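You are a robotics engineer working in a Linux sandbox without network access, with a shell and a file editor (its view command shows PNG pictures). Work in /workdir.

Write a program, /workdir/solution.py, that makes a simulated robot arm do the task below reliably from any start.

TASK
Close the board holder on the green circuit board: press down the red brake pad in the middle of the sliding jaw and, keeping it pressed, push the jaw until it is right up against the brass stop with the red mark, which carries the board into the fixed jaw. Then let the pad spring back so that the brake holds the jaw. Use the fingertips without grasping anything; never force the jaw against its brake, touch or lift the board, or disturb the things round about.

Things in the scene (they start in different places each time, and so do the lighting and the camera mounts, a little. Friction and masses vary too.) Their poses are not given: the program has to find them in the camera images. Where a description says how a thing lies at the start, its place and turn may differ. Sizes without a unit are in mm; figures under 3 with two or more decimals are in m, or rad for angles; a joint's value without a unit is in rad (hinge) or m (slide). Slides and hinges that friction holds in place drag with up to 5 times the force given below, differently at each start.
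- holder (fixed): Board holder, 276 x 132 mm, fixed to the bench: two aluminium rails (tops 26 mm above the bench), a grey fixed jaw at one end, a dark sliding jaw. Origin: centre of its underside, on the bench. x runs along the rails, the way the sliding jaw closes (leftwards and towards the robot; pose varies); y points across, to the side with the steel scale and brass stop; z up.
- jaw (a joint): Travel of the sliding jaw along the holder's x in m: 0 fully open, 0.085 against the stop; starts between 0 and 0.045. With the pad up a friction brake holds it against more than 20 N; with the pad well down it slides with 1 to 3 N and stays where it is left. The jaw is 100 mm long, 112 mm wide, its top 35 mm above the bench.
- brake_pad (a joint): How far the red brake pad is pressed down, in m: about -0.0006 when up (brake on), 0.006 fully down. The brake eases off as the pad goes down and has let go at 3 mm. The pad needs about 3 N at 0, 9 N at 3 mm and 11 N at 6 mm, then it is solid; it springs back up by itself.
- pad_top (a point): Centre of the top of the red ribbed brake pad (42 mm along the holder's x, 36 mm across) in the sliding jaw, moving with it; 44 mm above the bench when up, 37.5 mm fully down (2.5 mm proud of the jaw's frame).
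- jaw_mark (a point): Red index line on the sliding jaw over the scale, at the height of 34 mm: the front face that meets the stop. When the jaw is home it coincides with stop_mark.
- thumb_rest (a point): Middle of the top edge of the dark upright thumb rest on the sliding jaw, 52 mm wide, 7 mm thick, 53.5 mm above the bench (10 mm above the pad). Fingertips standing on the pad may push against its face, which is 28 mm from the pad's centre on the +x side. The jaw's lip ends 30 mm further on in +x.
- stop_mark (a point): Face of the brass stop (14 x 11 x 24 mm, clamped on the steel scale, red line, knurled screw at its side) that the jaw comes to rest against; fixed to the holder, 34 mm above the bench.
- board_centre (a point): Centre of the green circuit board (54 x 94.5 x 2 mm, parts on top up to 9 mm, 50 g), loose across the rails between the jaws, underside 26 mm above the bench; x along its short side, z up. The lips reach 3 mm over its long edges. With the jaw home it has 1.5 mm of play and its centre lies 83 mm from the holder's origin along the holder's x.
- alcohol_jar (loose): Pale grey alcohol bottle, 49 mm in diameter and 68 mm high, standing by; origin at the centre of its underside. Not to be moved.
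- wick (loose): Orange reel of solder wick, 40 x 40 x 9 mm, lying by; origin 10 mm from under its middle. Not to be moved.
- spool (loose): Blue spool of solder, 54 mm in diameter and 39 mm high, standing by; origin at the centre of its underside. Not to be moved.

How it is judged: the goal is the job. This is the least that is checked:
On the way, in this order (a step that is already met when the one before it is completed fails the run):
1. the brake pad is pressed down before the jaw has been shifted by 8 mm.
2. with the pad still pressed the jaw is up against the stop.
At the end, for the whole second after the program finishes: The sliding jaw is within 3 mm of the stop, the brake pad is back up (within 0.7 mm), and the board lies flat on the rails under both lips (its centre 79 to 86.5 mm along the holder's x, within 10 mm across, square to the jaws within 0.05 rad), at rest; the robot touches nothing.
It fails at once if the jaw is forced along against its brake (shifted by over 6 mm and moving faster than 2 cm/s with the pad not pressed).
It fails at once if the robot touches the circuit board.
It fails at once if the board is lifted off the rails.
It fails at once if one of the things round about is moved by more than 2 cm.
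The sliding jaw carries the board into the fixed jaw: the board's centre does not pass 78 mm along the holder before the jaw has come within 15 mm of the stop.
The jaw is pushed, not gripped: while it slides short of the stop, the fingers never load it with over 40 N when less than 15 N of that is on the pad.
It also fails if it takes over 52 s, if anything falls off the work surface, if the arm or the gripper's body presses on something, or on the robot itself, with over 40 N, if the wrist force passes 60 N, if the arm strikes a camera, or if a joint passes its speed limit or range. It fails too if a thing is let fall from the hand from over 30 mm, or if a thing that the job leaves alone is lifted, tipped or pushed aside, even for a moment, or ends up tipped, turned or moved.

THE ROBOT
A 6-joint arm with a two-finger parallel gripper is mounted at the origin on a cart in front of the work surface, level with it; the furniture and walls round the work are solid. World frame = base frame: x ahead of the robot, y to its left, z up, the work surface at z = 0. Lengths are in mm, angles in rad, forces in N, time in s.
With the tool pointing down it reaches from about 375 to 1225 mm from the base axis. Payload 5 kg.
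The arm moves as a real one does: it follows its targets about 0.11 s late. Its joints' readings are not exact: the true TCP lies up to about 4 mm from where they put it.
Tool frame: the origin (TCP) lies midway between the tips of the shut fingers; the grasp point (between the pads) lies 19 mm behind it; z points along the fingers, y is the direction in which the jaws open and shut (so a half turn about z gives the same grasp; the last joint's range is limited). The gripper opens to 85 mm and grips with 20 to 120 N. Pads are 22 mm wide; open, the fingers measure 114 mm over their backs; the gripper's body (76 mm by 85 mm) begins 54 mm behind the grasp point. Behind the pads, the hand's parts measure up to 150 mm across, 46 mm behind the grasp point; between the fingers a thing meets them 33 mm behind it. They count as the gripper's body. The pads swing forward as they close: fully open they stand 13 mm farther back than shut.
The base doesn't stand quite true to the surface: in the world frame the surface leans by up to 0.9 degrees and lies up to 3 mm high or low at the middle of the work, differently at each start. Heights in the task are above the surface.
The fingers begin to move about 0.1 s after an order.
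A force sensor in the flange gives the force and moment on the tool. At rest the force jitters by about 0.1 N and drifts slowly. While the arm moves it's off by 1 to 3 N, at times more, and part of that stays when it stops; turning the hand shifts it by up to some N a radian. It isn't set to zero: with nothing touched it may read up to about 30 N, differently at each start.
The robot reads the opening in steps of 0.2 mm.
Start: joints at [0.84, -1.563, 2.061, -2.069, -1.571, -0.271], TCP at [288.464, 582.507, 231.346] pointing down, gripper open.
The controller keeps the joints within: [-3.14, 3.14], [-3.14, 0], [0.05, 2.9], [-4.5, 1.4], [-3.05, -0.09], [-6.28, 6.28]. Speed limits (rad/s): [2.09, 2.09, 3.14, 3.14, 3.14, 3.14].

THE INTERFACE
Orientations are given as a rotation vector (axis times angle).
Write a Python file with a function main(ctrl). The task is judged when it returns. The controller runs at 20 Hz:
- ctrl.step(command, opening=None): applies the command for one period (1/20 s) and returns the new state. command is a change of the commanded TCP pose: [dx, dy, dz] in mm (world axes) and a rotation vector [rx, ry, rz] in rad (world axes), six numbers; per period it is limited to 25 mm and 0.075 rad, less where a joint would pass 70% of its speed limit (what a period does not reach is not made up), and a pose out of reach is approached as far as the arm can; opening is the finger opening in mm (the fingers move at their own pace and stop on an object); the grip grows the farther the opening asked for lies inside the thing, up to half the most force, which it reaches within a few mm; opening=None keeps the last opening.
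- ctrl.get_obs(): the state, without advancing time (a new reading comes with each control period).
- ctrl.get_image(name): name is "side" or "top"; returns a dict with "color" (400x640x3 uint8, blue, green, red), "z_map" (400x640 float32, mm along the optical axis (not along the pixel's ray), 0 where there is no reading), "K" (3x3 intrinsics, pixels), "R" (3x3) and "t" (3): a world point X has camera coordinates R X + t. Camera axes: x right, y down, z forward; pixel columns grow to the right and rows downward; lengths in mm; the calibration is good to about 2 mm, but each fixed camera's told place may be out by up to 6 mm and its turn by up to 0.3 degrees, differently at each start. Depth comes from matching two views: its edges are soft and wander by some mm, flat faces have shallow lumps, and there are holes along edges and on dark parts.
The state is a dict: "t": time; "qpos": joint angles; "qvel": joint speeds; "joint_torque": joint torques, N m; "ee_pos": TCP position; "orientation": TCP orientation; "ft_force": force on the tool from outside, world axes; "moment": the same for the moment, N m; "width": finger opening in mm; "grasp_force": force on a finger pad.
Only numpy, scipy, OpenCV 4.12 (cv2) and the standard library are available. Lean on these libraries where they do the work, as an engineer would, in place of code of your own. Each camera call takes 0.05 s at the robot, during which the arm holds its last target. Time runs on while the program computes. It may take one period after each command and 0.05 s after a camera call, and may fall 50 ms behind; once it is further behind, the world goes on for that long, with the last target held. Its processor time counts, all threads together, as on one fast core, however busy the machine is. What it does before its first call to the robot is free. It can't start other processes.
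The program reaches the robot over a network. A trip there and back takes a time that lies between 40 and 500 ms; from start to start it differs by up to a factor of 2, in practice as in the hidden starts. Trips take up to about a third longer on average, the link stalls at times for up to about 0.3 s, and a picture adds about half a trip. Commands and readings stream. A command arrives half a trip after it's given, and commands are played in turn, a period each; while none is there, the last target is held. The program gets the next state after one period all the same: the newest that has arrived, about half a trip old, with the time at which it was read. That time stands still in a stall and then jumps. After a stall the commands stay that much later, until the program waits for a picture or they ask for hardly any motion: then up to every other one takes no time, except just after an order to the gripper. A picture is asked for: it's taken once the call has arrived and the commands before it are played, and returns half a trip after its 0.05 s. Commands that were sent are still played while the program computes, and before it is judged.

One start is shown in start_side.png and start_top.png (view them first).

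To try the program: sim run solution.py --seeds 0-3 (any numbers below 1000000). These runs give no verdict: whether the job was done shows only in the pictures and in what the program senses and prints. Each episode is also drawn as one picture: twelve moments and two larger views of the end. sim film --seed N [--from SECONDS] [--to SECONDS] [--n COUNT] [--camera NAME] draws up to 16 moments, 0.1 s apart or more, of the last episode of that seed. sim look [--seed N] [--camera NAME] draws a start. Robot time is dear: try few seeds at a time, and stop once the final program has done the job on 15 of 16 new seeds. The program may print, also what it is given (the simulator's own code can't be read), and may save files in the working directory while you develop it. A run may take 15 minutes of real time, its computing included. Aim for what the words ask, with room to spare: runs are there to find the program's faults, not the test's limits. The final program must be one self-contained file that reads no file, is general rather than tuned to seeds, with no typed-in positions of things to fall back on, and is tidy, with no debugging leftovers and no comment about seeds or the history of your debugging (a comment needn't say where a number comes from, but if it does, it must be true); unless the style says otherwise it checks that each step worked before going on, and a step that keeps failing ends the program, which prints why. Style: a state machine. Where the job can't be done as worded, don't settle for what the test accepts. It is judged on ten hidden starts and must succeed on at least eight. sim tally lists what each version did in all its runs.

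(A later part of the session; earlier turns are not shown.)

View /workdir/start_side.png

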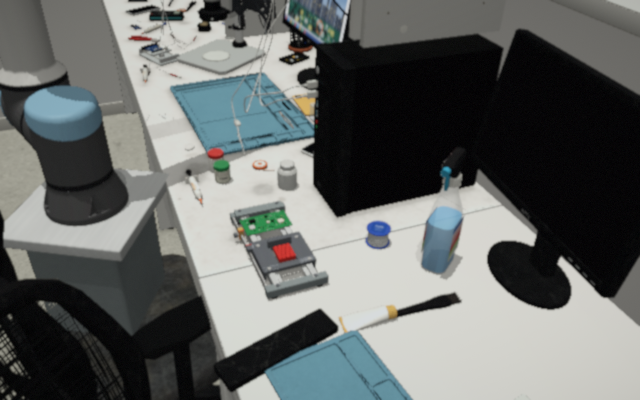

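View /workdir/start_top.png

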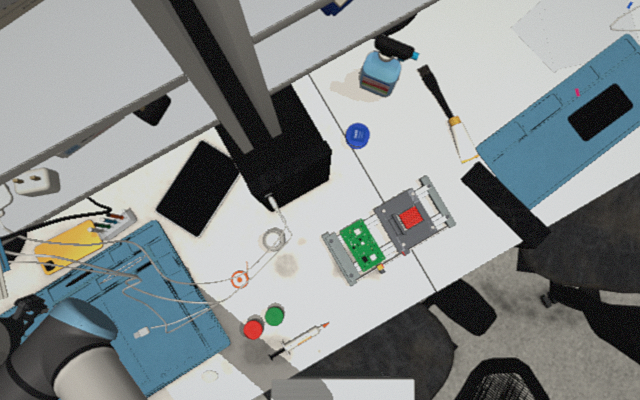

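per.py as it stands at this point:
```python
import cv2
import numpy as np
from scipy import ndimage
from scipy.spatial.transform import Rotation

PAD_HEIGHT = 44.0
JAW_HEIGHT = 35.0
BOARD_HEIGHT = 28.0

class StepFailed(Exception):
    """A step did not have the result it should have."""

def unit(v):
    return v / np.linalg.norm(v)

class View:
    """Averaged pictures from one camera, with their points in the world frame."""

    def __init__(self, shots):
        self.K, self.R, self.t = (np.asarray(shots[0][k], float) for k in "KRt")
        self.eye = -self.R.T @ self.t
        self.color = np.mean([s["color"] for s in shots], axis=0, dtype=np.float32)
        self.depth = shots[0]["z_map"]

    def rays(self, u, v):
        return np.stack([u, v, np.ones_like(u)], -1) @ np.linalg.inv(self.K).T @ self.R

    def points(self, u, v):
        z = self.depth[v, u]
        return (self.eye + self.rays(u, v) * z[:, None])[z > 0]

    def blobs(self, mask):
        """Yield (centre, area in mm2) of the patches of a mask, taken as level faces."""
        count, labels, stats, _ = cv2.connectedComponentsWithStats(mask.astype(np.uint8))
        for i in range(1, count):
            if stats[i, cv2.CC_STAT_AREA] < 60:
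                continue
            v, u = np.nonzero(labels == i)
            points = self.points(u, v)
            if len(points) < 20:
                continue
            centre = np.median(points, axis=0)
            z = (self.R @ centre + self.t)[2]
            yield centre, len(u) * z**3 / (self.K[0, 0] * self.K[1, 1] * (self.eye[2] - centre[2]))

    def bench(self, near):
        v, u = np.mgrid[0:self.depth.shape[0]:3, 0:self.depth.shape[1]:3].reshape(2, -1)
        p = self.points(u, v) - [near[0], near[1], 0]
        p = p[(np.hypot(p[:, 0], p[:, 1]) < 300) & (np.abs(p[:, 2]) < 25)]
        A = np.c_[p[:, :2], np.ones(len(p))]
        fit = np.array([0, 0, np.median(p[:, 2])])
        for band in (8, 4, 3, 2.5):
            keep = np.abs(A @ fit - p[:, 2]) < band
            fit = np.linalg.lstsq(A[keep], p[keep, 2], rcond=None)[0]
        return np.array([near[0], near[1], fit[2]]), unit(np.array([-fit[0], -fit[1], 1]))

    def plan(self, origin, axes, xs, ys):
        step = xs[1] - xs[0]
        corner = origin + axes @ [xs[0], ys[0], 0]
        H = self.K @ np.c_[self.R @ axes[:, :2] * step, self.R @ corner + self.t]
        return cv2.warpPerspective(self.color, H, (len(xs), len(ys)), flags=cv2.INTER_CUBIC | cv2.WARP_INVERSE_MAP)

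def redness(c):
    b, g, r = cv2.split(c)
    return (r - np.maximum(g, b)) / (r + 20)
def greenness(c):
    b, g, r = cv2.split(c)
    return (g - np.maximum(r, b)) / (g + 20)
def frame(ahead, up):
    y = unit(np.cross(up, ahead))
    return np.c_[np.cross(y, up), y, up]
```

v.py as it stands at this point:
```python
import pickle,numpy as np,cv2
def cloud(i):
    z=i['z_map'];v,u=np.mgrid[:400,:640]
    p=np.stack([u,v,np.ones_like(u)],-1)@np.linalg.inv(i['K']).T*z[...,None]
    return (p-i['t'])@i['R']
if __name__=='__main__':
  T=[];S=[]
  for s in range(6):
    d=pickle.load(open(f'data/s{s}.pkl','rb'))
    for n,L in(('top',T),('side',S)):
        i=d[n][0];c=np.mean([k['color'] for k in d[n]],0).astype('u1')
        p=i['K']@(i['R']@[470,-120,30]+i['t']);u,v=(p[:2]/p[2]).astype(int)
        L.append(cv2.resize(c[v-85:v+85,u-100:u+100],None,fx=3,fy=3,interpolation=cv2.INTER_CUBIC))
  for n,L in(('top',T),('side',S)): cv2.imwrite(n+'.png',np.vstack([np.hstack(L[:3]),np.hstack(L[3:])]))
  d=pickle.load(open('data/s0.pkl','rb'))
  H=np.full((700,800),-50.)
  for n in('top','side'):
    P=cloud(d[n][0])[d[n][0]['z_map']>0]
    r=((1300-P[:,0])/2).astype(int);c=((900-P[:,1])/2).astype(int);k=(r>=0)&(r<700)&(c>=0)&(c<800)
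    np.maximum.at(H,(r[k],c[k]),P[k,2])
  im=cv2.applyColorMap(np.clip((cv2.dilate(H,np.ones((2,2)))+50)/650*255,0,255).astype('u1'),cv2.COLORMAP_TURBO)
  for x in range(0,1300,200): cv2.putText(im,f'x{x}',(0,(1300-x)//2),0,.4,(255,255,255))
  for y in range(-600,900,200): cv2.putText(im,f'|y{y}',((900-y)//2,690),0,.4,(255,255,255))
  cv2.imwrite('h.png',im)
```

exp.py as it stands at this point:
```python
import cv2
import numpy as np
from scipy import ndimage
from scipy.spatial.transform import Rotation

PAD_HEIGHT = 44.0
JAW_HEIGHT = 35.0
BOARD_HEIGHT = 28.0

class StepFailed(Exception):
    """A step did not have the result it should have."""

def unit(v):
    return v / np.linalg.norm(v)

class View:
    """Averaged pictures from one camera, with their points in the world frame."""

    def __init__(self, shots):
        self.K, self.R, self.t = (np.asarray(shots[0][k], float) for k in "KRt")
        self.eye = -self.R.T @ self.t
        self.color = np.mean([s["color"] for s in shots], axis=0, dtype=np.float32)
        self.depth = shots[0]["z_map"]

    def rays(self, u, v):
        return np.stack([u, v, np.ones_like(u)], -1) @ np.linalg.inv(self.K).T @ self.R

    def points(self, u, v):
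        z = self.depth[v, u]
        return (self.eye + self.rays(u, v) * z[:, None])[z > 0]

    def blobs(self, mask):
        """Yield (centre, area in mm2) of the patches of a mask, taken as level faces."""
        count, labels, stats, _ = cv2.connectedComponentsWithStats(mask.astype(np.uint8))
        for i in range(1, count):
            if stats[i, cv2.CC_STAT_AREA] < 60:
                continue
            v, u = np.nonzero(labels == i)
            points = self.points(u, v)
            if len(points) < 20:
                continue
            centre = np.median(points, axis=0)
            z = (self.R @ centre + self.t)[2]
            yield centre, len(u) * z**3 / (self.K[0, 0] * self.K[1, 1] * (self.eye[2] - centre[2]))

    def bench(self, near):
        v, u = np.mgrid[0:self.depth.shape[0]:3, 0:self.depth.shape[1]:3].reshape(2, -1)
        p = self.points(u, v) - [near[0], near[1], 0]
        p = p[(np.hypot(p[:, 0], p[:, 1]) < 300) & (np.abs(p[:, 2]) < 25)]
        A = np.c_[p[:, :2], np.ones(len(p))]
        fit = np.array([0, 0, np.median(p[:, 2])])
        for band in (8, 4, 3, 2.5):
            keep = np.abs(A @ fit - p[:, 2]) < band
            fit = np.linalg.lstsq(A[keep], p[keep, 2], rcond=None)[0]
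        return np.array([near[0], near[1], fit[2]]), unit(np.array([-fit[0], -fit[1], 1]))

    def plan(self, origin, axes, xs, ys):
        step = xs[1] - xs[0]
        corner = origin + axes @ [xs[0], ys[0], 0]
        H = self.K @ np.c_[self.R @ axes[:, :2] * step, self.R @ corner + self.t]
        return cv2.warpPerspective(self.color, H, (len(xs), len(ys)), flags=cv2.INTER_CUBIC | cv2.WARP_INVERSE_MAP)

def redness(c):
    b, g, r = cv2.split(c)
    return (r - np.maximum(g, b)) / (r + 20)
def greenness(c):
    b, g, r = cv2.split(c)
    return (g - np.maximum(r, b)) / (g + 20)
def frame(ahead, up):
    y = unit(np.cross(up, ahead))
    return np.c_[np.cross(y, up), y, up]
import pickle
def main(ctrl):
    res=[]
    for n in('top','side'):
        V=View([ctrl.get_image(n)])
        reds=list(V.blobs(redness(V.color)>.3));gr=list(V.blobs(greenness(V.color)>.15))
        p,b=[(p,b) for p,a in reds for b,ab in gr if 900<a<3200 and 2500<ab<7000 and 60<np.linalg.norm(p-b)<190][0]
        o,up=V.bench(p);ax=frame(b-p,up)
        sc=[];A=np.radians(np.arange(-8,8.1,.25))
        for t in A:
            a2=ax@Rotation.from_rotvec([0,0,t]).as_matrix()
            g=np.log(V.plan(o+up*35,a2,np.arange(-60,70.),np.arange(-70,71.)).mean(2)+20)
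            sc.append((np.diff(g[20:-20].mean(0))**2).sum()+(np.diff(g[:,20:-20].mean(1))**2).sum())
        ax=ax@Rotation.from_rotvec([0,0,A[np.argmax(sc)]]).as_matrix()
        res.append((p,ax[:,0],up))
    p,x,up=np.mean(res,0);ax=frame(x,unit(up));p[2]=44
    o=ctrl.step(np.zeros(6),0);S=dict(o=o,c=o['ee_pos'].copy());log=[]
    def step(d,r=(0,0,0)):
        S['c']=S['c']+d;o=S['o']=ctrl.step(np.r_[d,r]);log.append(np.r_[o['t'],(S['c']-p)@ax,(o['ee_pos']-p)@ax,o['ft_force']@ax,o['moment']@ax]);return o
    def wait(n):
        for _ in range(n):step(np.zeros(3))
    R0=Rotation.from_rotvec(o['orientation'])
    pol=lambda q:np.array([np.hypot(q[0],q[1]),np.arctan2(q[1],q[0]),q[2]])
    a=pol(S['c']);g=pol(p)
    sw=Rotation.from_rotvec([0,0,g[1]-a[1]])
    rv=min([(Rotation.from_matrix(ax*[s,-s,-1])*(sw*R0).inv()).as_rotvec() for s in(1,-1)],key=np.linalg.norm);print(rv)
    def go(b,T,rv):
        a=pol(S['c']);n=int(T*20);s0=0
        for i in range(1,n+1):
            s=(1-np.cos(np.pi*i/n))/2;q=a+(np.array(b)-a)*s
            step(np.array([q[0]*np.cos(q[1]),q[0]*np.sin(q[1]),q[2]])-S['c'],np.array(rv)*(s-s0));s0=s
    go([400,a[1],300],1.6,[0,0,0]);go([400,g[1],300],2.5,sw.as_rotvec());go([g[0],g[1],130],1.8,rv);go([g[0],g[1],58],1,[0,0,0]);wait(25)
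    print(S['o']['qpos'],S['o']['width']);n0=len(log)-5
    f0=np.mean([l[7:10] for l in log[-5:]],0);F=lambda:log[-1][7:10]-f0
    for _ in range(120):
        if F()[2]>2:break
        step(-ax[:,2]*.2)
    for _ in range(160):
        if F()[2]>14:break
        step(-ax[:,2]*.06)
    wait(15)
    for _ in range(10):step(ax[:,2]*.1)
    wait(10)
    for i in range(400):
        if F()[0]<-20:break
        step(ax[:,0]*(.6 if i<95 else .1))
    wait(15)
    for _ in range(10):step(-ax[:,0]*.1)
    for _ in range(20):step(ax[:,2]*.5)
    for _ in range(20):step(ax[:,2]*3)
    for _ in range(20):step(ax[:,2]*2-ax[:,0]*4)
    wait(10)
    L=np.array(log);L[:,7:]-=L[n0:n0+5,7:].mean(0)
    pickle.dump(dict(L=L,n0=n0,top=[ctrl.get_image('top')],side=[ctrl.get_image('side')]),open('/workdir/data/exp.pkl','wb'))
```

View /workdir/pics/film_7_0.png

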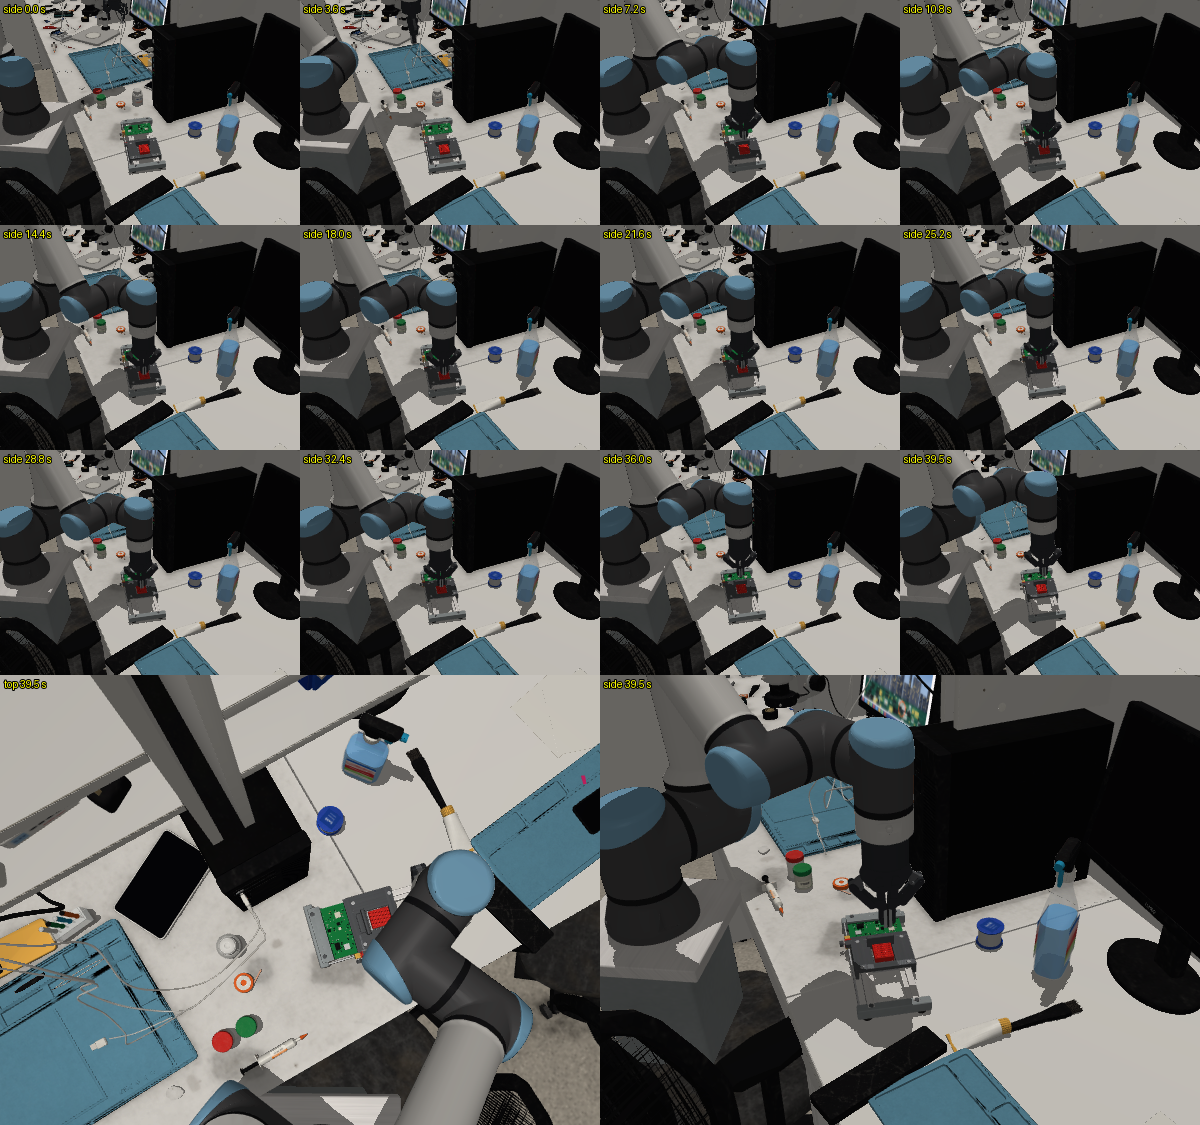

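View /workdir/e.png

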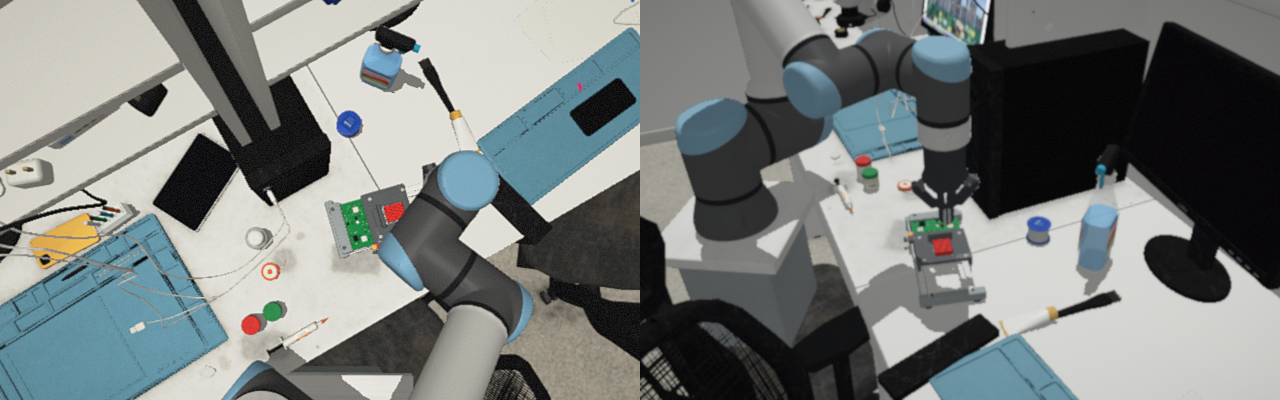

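```bash
cd /workdir; cat > solution.py <<'E'
"""Close the board holder: press the brake pad, push the jaw to the stop, let go.

The cameras give the pad's place, the direction of the rails and the way to the stop.
The wrist force finds the pad's top, the end of its stroke and the stop itself.
Units: mm, rad, N, s.
"""
from dataclasses import dataclass
from enum import Enum, auto

import cv2
import numpy as np
from scipy import ndimage
from scipy.spatial.transform import Rotation

PERIOD = 0.05
TIME_LIMIT = 52.0
ATTEMPT_TIME = 22.0         # what a further attempt needs
LEAVE_TIME = 8.0            # kept back for letting go and looking
MAX_FAILURES = 3

# The holder: heights above the bench, and distances along (x) and across (y) the rails.
PAD_HEIGHT = 44.0
JAW_HEIGHT = 35.0
BOARD_HEIGHT = 28.0
PAD_TO_MARK = 55.0          # pad centre to the jaw's index face, x
STOP_TO_BRASS = 8.0         # stop face to the middle of its bare brass top, x
STOP_TO_BOARD = 27.0        # stop face to the centre of the held board, x
SCALE_SIDE = 60.0           # pad centre to the scale that carries the stop, y

# Free moves.
SWING_RADIUS = 400.0        # the hand swings close to the base, inside the furniture
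SWING_HEIGHT = 300.0
CLEAR_HEIGHT = 130.0
PARK_HEIGHT = 200.0
PARK_TURN = -0.33           # takes the wrist out of the top camera's view of the holder
HOVER = 16.0                # above the pad, clear of the thumb rest
HEIGHT_DOUBT = 10.0         # how far the pad may lie from its expected height
BUMP_FORCE = 25.0

# Moves in contact.
TOUCH_FORCE = 4.0
SOLID_FORCE = 15.0          # more than the pad's spring gives
MIN_STROKE = 3.5            # from first touch to solid
MAX_STROKE = 9.0
HOLD_LIFT = 0.7             # the pad is held this far above solid
JAM_FORCE = 24.0            # more than the released jaw can drag
STOP_RISE = 4.0             # rise over the running drag that marks the stop
SEAT_MARGIN = 3.0           # the jaw is slowed this far from the stop
MAX_SLIP = 30.0             # the fingertips meet the thumb rest within this distance
YIELD_RATE = 0.1            # mm/s per N of unwanted force
HOME_GAP = 2.0


class StepFailed(Exception):
    """A step did not have the result it should have."""


# ---------------------------------------------------------------- vision

def unit(v):
    return v / np.linalg.norm(v)


def frame(ahead, up):
    """Axes, as columns, with z along `up` and x towards `ahead`."""
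    z = unit(up)
    y = unit(np.cross(z, ahead))
    return np.c_[np.cross(y, z), y, z]


def about_z(angle):
    return Rotation.from_rotvec([0.0, 0.0, angle])


def redness(color):
    b, g, r = cv2.split(color)
    return (r - np.maximum(g, b)) / (r + 20)


def greenness(color):
    b, g, r = cv2.split(color)
    return (g - np.maximum(r, b)) / (g + 20)


def yellowness(color):
    b, g, r = cv2.split(color)
    return (np.minimum(r, g) - b) / (np.maximum(r, g) + 20)


class View:
    """One picture with its depth and calibration."""

    def __init__(self, shot):
        self.K, self.R, self.t = (np.asarray(shot[key], float) for key in "KRt")
        self.eye = -self.R.T @ self.t
        self.color = shot["color"].astype(np.float32)
        self.depth = shot["z_map"]

    def points(self, u, v):
        """World points of those pixels that have a depth."""
        z = self.depth[v, u]
        rays = np.c_[u, v, np.ones(len(u))] @ np.linalg.inv(self.K).T @ self.R
        return (self.eye + rays * z[:, None])[z > 0]

    def faces(self, mask, area, height):
        """Centres of the mask's patches that are level faces of about this area and height."""
        _, labels, stats, _ = cv2.connectedComponentsWithStats(mask.astype(np.uint8))
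        centres = []
        for label in 1 + np.flatnonzero(stats[1:, cv2.CC_STAT_AREA] > 100):
            v, u = np.nonzero(labels == label)
            points = self.points(u, v)
            if len(points) < 20:
                continue
            centre = np.median(points, axis=0)
            pixel = (self.R @ centre + self.t)[2] / self.K[0, 0]
            if 0.6 < len(u) * pixel**2 / area < 1.5 and abs(centre[2] - height) < 25:
                centres.append(centre)
        return centres

    def bench(self, near):
        """The bench's point below `near` and its normal, as this camera sees them."""
        rows, columns = self.depth.shape
        v, u = np.mgrid[0:rows:3, 0:columns:3].reshape(2, -1)
        p = self.points(u, v) - [near[0], near[1], 0]
        p = p[(np.hypot(p[:, 0], p[:, 1]) < 300) & (np.abs(p[:, 2]) < 25)]
        if len(p) < 200:
            raise StepFailed("the bench is not seen round the holder")
        terms = np.c_[p[:, :2], np.ones(len(p))]
        fit = np.array([0, 0, np.median(p[:, 2])])
        for band in (8, 4, 3, 2.5):
            keep = np.abs(terms @ fit - p[:, 2]) < band
            fit = np.linalg.lstsq(terms[keep], p[keep, 2], rcond=None)[0]
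        return np.array([near[0], near[1], fit[2]]), unit(np.array([-fit[0], -fit[1], 1]))

    def plan(self, origin, axes, xs, ys, height):
        """The rectangle xs by ys at `height` in a frame, from above at 1 mm per pixel."""
        corner = origin + axes @ [xs[0], ys[0], height]
        homography = self.K @ np.c_[self.R @ axes[:, :2], self.R @ corner + self.t]
        size = (int(xs[1] - xs[0]) + 1, int(ys[1] - ys[0]) + 1)
        flags = cv2.INTER_CUBIC | cv2.WARP_INVERSE_MAP
        return cv2.warpPerspective(self.color, homography, size, flags=flags).clip(0, 255)

    def patch(self, name, tint, origin, axes, xs, ys, height):
        """Centre (x, y), in a frame, of the largest patch of a tint within a rectangle."""
        score = cv2.GaussianBlur(tint(self.plan(origin, axes, xs, ys, height)), (0, 0), 1)
        mask = (score > max(0.1, 0.5 * score.max())).astype(np.uint8)
        outlines, _ = cv2.findContours(mask, cv2.RETR_EXTERNAL, cv2.CHAIN_APPROX_NONE)
        outline = max(outlines, key=cv2.contourArea, default=None)
        if outline is None or cv2.contourArea(outline) < 25:
            raise StepFailed(f"the {name} is not seen")
        m = cv2.moments(cv2.convexHull(outline))
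        return np.array([xs[0] + m["m10"] / m["m00"], ys[0] + m["m01"] / m["m00"]])

    def skew(self, origin, axes, xs, ys, height):
        """The turn about z that lines a frame up with the edges within a rectangle."""
        angles = np.linspace(-0.16, 0.16, 81)
        sharpness = []
        for angle in angles:
            turned = axes @ about_z(angle).as_matrix()
            grey = np.log(self.plan(origin, turned, xs, ys, height).mean(axis=2) + 20)
            profiles = grey[20:-20].mean(axis=0), grey[:, 20:-20].mean(axis=1)
            sharpness.append(sum(np.sum(np.diff(p) ** 2) for p in profiles))
        return angles[np.argmax(ndimage.gaussian_filter1d(sharpness, 2))]

    def jaw_frame(self, pad, ahead):
        """Refine a guess of the jaw: the bench's point below the pad, and the holder's axes."""
        origin, up = self.bench(pad)
        axes = frame(ahead, up)
        middle = (PAD_HEIGHT + JAW_HEIGHT) / 2
        centre = self.patch("brake pad", redness, origin, axes, (-55, 55), (-45, 45), middle)
        origin = origin + axes[:, :2] @ centre
        turn = self.skew(origin, axes, (-60, 70), (-70, 70), JAW_HEIGHT)
        return origin, axes @ about_z(turn).as_matrix()


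@dataclass
class Holder:
    pad: np.ndarray           # centre of the raised pad's top
    axes: np.ndarray
    gap: float                # from the jaw's mark to the stop
    board_offset: np.ndarray  # of the board from its held place, x and y
    board_skew: float

    def closed(self):
        return (self.gap < HOME_GAP and abs(self.board_skew) < 0.05
                and np.all(np.abs(self.board_offset) < [3.5, 10.0]))

    def __str__(self):
        return (f"jaw {self.gap:.1f} mm from the stop, board {self.board_offset.round(1)} mm"
                f" from its place and {self.board_skew:.3f} rad out of square")


def find_holder(top, side):
    """Find the red pad that has a green board beside it, and measure the holder."""
    pads = top.faces(redness(top.color) > 0.25, 42 * 36, PAD_HEIGHT)
    boards = top.faces(greenness(top.color) > 0.15, 54 * 94.5, BOARD_HEIGHT)
    pairs = [(p, b) for p in pads for b in boards
             if 65 < np.linalg.norm(b - p) < 185 and b[1] > p[1]]   # the jaw closes leftwards
    if len(pairs) != 1:
        raise StepFailed(f"{len(pairs)} red pads with a green board beside them are seen")
    pad, board = pairs[0]
    origin, axes = top.jaw_frame(pad, board - pad)

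    scale = (SCALE_SIDE - 9, SCALE_SIDE + 9)
    brass = top.patch("brass stop", yellowness, origin, axes, (45, 165), scale, JAW_HEIGHT)
    stop = brass[0] - STOP_TO_BRASS
    board = top.patch("board", greenness, origin, axes, (40, 210), (-65, 65), BOARD_HEIGHT)
    skew = top.skew(origin + axes[:, :2] @ board, axes, (-40, 40), (-52, 52), BOARD_HEIGHT)

    # The cameras' mounting errors are independent, so their mean is better than either.
    side_origin, side_axes = side.jaw_frame(origin, axes[:, 0])
    both = axes + side_axes
    axes = frame(both[:, 0], both[:, 2])
    origin = (origin + side_origin) / 2
    origin[2] = np.clip(origin[2], -2, 2)   # the bench is truer in height than the cameras
    return Holder(origin + PAD_HEIGHT * axes[:, 2], axes, stop - PAD_TO_MARK,
                  board - [stop + STOP_TO_BOARD, 0], skew)


# ---------------------------------------------------------------- motion

def cylindrical(p):
    return np.array([np.hypot(p[0], p[1]), np.arctan2(p[1], p[0]), p[2]])


def cartesian(radius, bearing, z):
    return np.array([radius * np.cos(bearing), radius * np.sin(bearing), z])


class Arm:
    """The commanded pose, the newest reading and the force sensor's zero. Fingers stay shut."""

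    def __init__(self, ctrl):
        self.ctrl = ctrl
        self.obs = ctrl.get_obs()
        self.zero = np.array(self.obs["ft_force"])
        self.stale = False
        self.adopt_pose()

    @property
    def force(self):
        return self.obs["ft_force"] - self.zero

    def adopt_pose(self):
        """Take the reading for the commanded pose; valid at rest with nothing touched."""
        self.target = np.array(self.obs["ee_pos"])
        self.rotation = Rotation.from_rotvec(self.obs["orientation"])

    def step(self, shift=(0, 0, 0), turn=(0, 0, 0)):
        before = self.obs["t"]
        self.obs = self.ctrl.step(np.r_[shift, turn].astype(float), opening=0.0)
        self.stale = self.obs["t"] <= before
        self.target = self.target + shift
        self.rotation = Rotation.from_rotvec(turn) * self.rotation

    def glide(self, goal, duration, rotation=None):
        """Move smoothly through free space, in cylindrical coordinates about the base."""
        start, end = cylindrical(self.target), cylindrical(goal)
        turn = np.zeros(3) if rotation is None else (rotation * self.rotation.inv()).as_rotvec()
        shares = (1 - np.cos(np.linspace(0, np.pi, round(duration / PERIOD) + 1))) / 2
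        resting = self.force
        for share, gain in zip(shares[1:], np.diff(shares)):
            self.step(cartesian(*(start + share * (end - start))) - self.target, gain * turn)
            if np.linalg.norm(self.force - resting) > BUMP_FORCE:
                raise StepFailed("the hand met something on its way")

    def settle(self):
        """Wait for the arm to reach its target; tell whether it did."""
        for _ in range(30):
            if np.linalg.norm(self.obs["ee_pos"] - self.target) < 0.3:
                return True
            self.step()
        self.adopt_pose()
        return False

    def mean_force(self, periods):
        """Hold the target and average the force."""
        forces = []
        for _ in range(periods):
            self.step()
            forces.append(self.force)
        return np.mean(forces, axis=0)

    def tare(self):
        self.zero = self.zero + self.mean_force(5)


# ---------------------------------------------------------------- the job

class State(Enum):
    LOCATE = auto()
    SWING = auto()
    HOVER = auto()
    TOUCH = auto()
    PRESS = auto()
    SLIDE = auto()
    SEAT = auto()
    RELEASE = auto()
    PARK = auto()
    INSPECT = auto()
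    DONE = auto()
    GIVE_UP = auto()


class Job:
    """The state machine. Each state's method returns the next state or raises StepFailed."""

    def __init__(self, ctrl):
        self.ctrl = ctrl
        self.arm = Arm(ctrl)
        self.holder = None
        self.aim = 0.0            # where the fingertips land, from the pad's centre along x
        self.touch_height = None  # of the fingertips on the raised pad
        self.hold_height = None   # of the fingertips on the pressed pad
        self.drag = None          # force that keeps the jaw sliding

    def run(self):
        # state: (its method, the state that follows a failure)
        table = {
            State.LOCATE: (self.locate, State.LOCATE),
            State.SWING: (self.swing, State.GIVE_UP),
            State.HOVER: (self.hover, State.GIVE_UP),
            State.TOUCH: (self.touch, State.RELEASE),
            State.PRESS: (self.press, State.RELEASE),
            State.SLIDE: (self.slide, State.RELEASE),
            State.SEAT: (self.seat, State.RELEASE),
            State.RELEASE: (self.release, State.RELEASE),
            State.PARK: (self.park, State.GIVE_UP),
            State.INSPECT: (self.inspect, State.INSPECT),
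        }
        failures = dict.fromkeys(table, 0)
        state = State.LOCATE
        while state in table:
            method, recovery = table[state]
            try:
                state = method()
            except StepFailed as reason:
                self.report(f"{state.name} failed: {reason}")
                failures[state] += 1
                state = recovery if failures[state] < MAX_FAILURES else State.GIVE_UP
        self.report("the holder is closed" if state is State.DONE else "giving up")

    def report(self, text):
        print(f"{self.arm.obs['t']:5.1f} s  {text}")

    def look(self):
        self.holder = find_holder(*(View(self.ctrl.get_image(n)) for n in ("top", "side")))
        self.report(self.holder)

    # Contact moves use the holder's axes, with the origin on the pad as it was last seen.

    @property
    def tip(self):
        return (self.arm.obs["ee_pos"] - self.holder.pad) @ self.holder.axes

    @property
    def target(self):
        return (self.arm.target - self.holder.pad) @ self.holder.axes

    @property
    def force(self):
        return self.arm.force @ self.holder.axes

    @property
    def push(self):
        return -self.force[0]

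    def move(self, ahead, up):
        """One period at these speeds, yielding across the rails; holds while the link stalls."""
        speed = np.array([ahead, YIELD_RATE * self.force[1], up])
        self.arm.step(self.holder.axes @ speed * (0 if self.arm.stale else PERIOD))

    def check_time(self):
        if self.arm.obs["t"] > TIME_LIMIT - LEAVE_TIME:
            raise StepFailed("time is running out")

    def descend(self, speed, lead):
        """Go down. The target leads the reading by at most `lead`, which bounds the force."""
        self.check_time()
        self.move(0, -speed if self.tip[2] - self.target[2] < lead else 0)

    def advance(self, speed, lead):
        """Go along the rails, with a bounded lead, keeping the pad just short of solid."""
        self.check_time()
        if self.tip[2] > self.touch_height - 2.5:
            raise StepFailed("the pad is no longer held down")
        if self.force[2] > SOLID_FORCE and not self.arm.stale:
            self.hold_height = max(self.hold_height, self.tip[2] + 0.2)
        self.move(speed if self.target[0] - self.tip[0] < lead else 0,
                  1.2 * (self.hold_height - self.tip[2]))

    # The states.

    def locate(self):
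        self.look()
        return State.SWING

    def swing(self):
        """Draw the hand in and up, then turn the base towards the holder."""
        here, there = cylindrical(self.arm.target)[1], cylindrical(self.holder.pad)[1]
        self.arm.glide(cartesian(SWING_RADIUS, here, SWING_HEIGHT), 1.4)
        self.arm.glide(cartesian(SWING_RADIUS, there, SWING_HEIGHT),
                       max(1.0, 1.5 * abs(there - here)), about_z(there - here) * self.arm.rotation)
        if self.arm.obs["width"] > 2:
            raise StepFailed("the fingers did not shut")
        return State.HOVER

    def hover(self):
        """Stand above the pad with the edges of both fingers facing the thumb rest."""
        axes = self.holder.axes
        rotation = min((Rotation.from_matrix(axes * [s, -s, -1]) for s in (1, -1)),
                       key=lambda r: (r * self.arm.rotation.inv()).magnitude())
        goal = self.holder.pad + axes @ [self.aim, 0, HOVER]
        for _ in range(2):
            self.arm.glide([goal[0], goal[1], CLEAR_HEIGHT], 1.7, rotation)
            self.arm.glide(goal, 0.8)
            if self.arm.settle():
                self.arm.tare()
                return State.TOUCH
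        raise StepFailed("the arm did not reach its place above the pad")

    def touch(self):
        while self.force[2] < TOUCH_FORCE:
            if self.tip[2] < -HEIGHT_DOUBT:
                raise StepFailed("nothing is felt at the pad's height")
            self.descend(5.0, lead=1.6)
        self.touch_height = self.tip[2]
        return State.PRESS

    def press(self):
        """Press the pad until it is solid. Its stroke proves that it is the pad."""
        while self.force[2] < SOLID_FORCE:
            if self.touch_height - self.tip[2] > MAX_STROKE:
                raise StepFailed("the pad did not become solid")
            early = self.touch_height - self.target[2] < 4.5
            self.descend(3.0 if early else 1.0, lead=1.2)
        stroke = self.touch_height - self.tip[2]
        if stroke < MIN_STROKE:
            self.aim -= 7.0     # away from the thumb rest, the only higher part near the pad
            raise StepFailed(f"what the fingertips stand on gave only {stroke:.1f} mm")
        self.hold_height = self.tip[2] + HOLD_LIFT
        self.arm.step(self.holder.axes[:, 2] * (self.tip[2] + HOLD_LIFT / 2 - self.target[2]))
        self.report(f"pad pressed home, {stroke:.1f} mm from first touch")
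        return State.SLIDE

    def slide(self):
        """Push the jaw to just short of the stop, learning its drag."""
        end = self.target[0] + self.holder.gap - SEAT_MARGIN
        speed, pushes = 0.0, []
        while self.target[0] < end:
            if self.push > JAM_FORCE:
                raise StepFailed(f"the jaw resists with {self.push:.0f} N short of the stop")
            speed = min(speed + 1.0, 14.0, 3.0 + 2.0 * (end - self.target[0]))
            self.advance(speed, lead=5.0)
            pushes.append(self.push)
        # A short way shows nothing of the drag; the most it can be is assumed then.
        self.drag = np.median(pushes[-20:]) if len(pushes) > 40 else JAM_FORCE - 2 * STOP_RISE
        return State.SEAT

    def seat(self):
        """Creep on until the force rises over the drag and stays there."""
        end = self.aim + self.holder.gap + MAX_SLIP
        while self.tip[0] < end:
            self.advance(2.5, lead=3.0)
            if self.push > self.drag + STOP_RISE:
                push = -self.arm.mean_force(8) @ self.holder.axes[:, 0]
                if push > self.drag + STOP_RISE:
                    self.report(f"stop felt after {self.tip[0] - self.aim:.1f} mm:"
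                                f" {push:.1f} N against a drag of {self.drag:.1f} N")
                    return State.RELEASE
        raise StepFailed("the stop is not felt")

    def release(self):
        """Take the push off, let the pad rise under the fingertips and leave it."""
        for _ in range(60):
            if self.push < 4.0:
                break
            self.move(YIELD_RATE * (1.0 - self.push), 0)
        clear = self.target[2] + 9.0
        while self.target[2] < clear:
            self.move(-YIELD_RATE * max(self.push, 0), 6.0)
        self.arm.glide(self.arm.target + self.holder.axes @ [-4, 0, 3], 0.4)
        self.arm.settle()
        if np.linalg.norm(self.force) > 8.0:
            raise StepFailed("the fingertips still touch something")
        return State.PARK

    def park(self):
        radius, bearing, _ = cylindrical(self.arm.target)
        self.arm.glide(cartesian(radius, bearing, CLEAR_HEIGHT), 0.7)
        self.arm.glide(cartesian(radius, bearing + PARK_TURN, PARK_HEIGHT), 1.1)
        if not self.arm.settle():
            raise StepFailed("the arm did not move aside")
        return State.INSPECT

    def inspect(self):
        self.look()
        if self.holder.closed():
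            return State.DONE
        if self.holder.gap < HOME_GAP:
            raise StepFailed("the jaw is home but the board is not in its place")
        if self.arm.obs["t"] > TIME_LIMIT - ATTEMPT_TIME:
            self.report("the jaw is short of the stop, with no time for another attempt")
            return State.GIVE_UP
        return State.HOVER


def main(ctrl):
    Job(ctrl).run()
E
cat > t2.py <<'E'
from solution import *
import pickle,time
for s in range(6):
    d=pickle.load(open(f'data/s{s}.pkl','rb'))
    for k in range(3):
        t=time.process_time();h=find_holder(View(d['top'][k]),View(d['side'][k]));print(s,h.pad.round(1),np.degrees(np.arctan2(h.axes[1,0],h.axes[0,0])).round(2),h,round(time.process_time()-t,2))
d=pickle.load(open('data/exp.pkl','rb'));print(find_holder(View(d['top'][0]),View(d['side'][0])))
E
python3 t2.py
cat > logtail.txt <<'E'

import pickle
def main(ctrl):
    L=[];I=[]
    class C:
        get_obs=staticmethod(ctrl.get_obs)
        def get_image(s,n):
            i=ctrl.get_image(n);I.append(i);return i
        def step(s,c,opening=None):
            o=ctrl.step(c,opening)
            if j.holder: L.append(np.r_[j.arm.obs['t'],j.target,j.tip,j.force])
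            return o
    j=Job(C());j.run()
    f='/workdir/data/r_%d.pkl'%abs(I[0]['t'][0]*1000);print(f,j.touch_height,j.hold_height)
    pickle.dump(dict(L=np.array(L),I=I,th=j.touch_height,hh=j.hold_height),open(f,'wb'))
E
```

```text
0 [ 524.1 -170.2   46. ] 106.26 jaw 62.2 mm from the stop, board [-11.5   2.6] mm from its place and 0.012 rad out of square 0.2
0 [ 524.1 -170.3   46. ] 106.33 jaw 62.2 mm from the stop, board [-11.7   2.4] mm from its place and 0.008 rad out of square 0.18
0 [ 524.1 -170.1   46. ] 106.32 jaw 62.5 mm from the stop, board [-11.7   2.6] mm from its place and 0.008 rad out of square 0.18
1 [ 523.6 -183.3   42. ] 130.23 jaw 62.6 mm from the stop, board [-21.2  -0.4] mm from its place and 0.000 rad out of square 0.18
1 [ 523.6 -183.2   42. ] 130.32 jaw 62.7 mm from the stop, board [-21.2  -0.5] mm from its place and -0.004 rad out of square 0.18
1 [ 523.6 -183.2   42. ] 130.21 jaw 62.7 mm from the stop, board [-21.2  -0.5] mm from its place and 0.000 rad out of square 0.19
2 [ 514.5 -103.    44.3] 108.44 jaw 74.0 mm from the stop, board [-15.4   1.9] mm from its place and -0.024 rad out of square 0.18
2 [ 514.5 -103.1   44.3] 108.48 jaw 74.3 mm from the stop, board [-15.4   1.9] mm from its place and -0.028 rad out of square 0.18
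2 [ 514.5 -103.2   44.4] 108.46 jaw 74.0 mm from the stop, board [-15.3   2.1] mm from its place and -0.024 rad out of square 0.18
3 [ 529.1 -103.3   42. ] 121.07 jaw 53.6 mm from the stop, board [-25.3  -0.5] mm from its place and -0.028 rad out of square 0.18
3 [ 529.  -103.8   42.3] 121.08 jaw 53.6 mm from the stop, board [-25.4  -0.6] mm from its place and -0.024 rad out of square 0.17
3 [ 529.  -103.5   42.1] 121.11 jaw 53.6 mm from the stop, board [-25.5  -0.8] mm from its place and -0.024 rad out of square 0.17
4 [ 512.3 -145.3   46. ] 108.03 jaw 47.3 mm from the stop, board [-15.2  -0.8] mm from its place and -0.020 rad out of square 0.17
4 [ 512.1 -145.3   46. ] 108.03 jaw 47.5 mm from the stop, board [-15.1  -0.7] mm from its place and -0.020 rad out of square 0.17
4 [ 512.  -145.2   46. ] 108.01 jaw 47.3 mm from the stop, board [-15.1  -0.9] mm from its place and -0.020 rad out of square 0.17
5 [ 528.  -204.9   42. ] 113.59 jaw 85.3 mm from the stop, board [-26.4  -1.6] mm from its place and -0.024 rad out of square 0.18
5 [ 528.  -204.7   42. ] 113.52 jaw 85.4 mm from the stop, board [-26.5  -1.6] mm from its place and -0.028 rad out of square 0.18
5 [ 528.  -204.7   42. ] 113.55 jaw 85.7 mm from the stop, board [-26.7  -1.7] mm from its place and -0.024 rad out of square 0.18
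jaw 1.2 mm from the stop, board [1.9 3.1] mm from its place and 0.004 rad out of square
```

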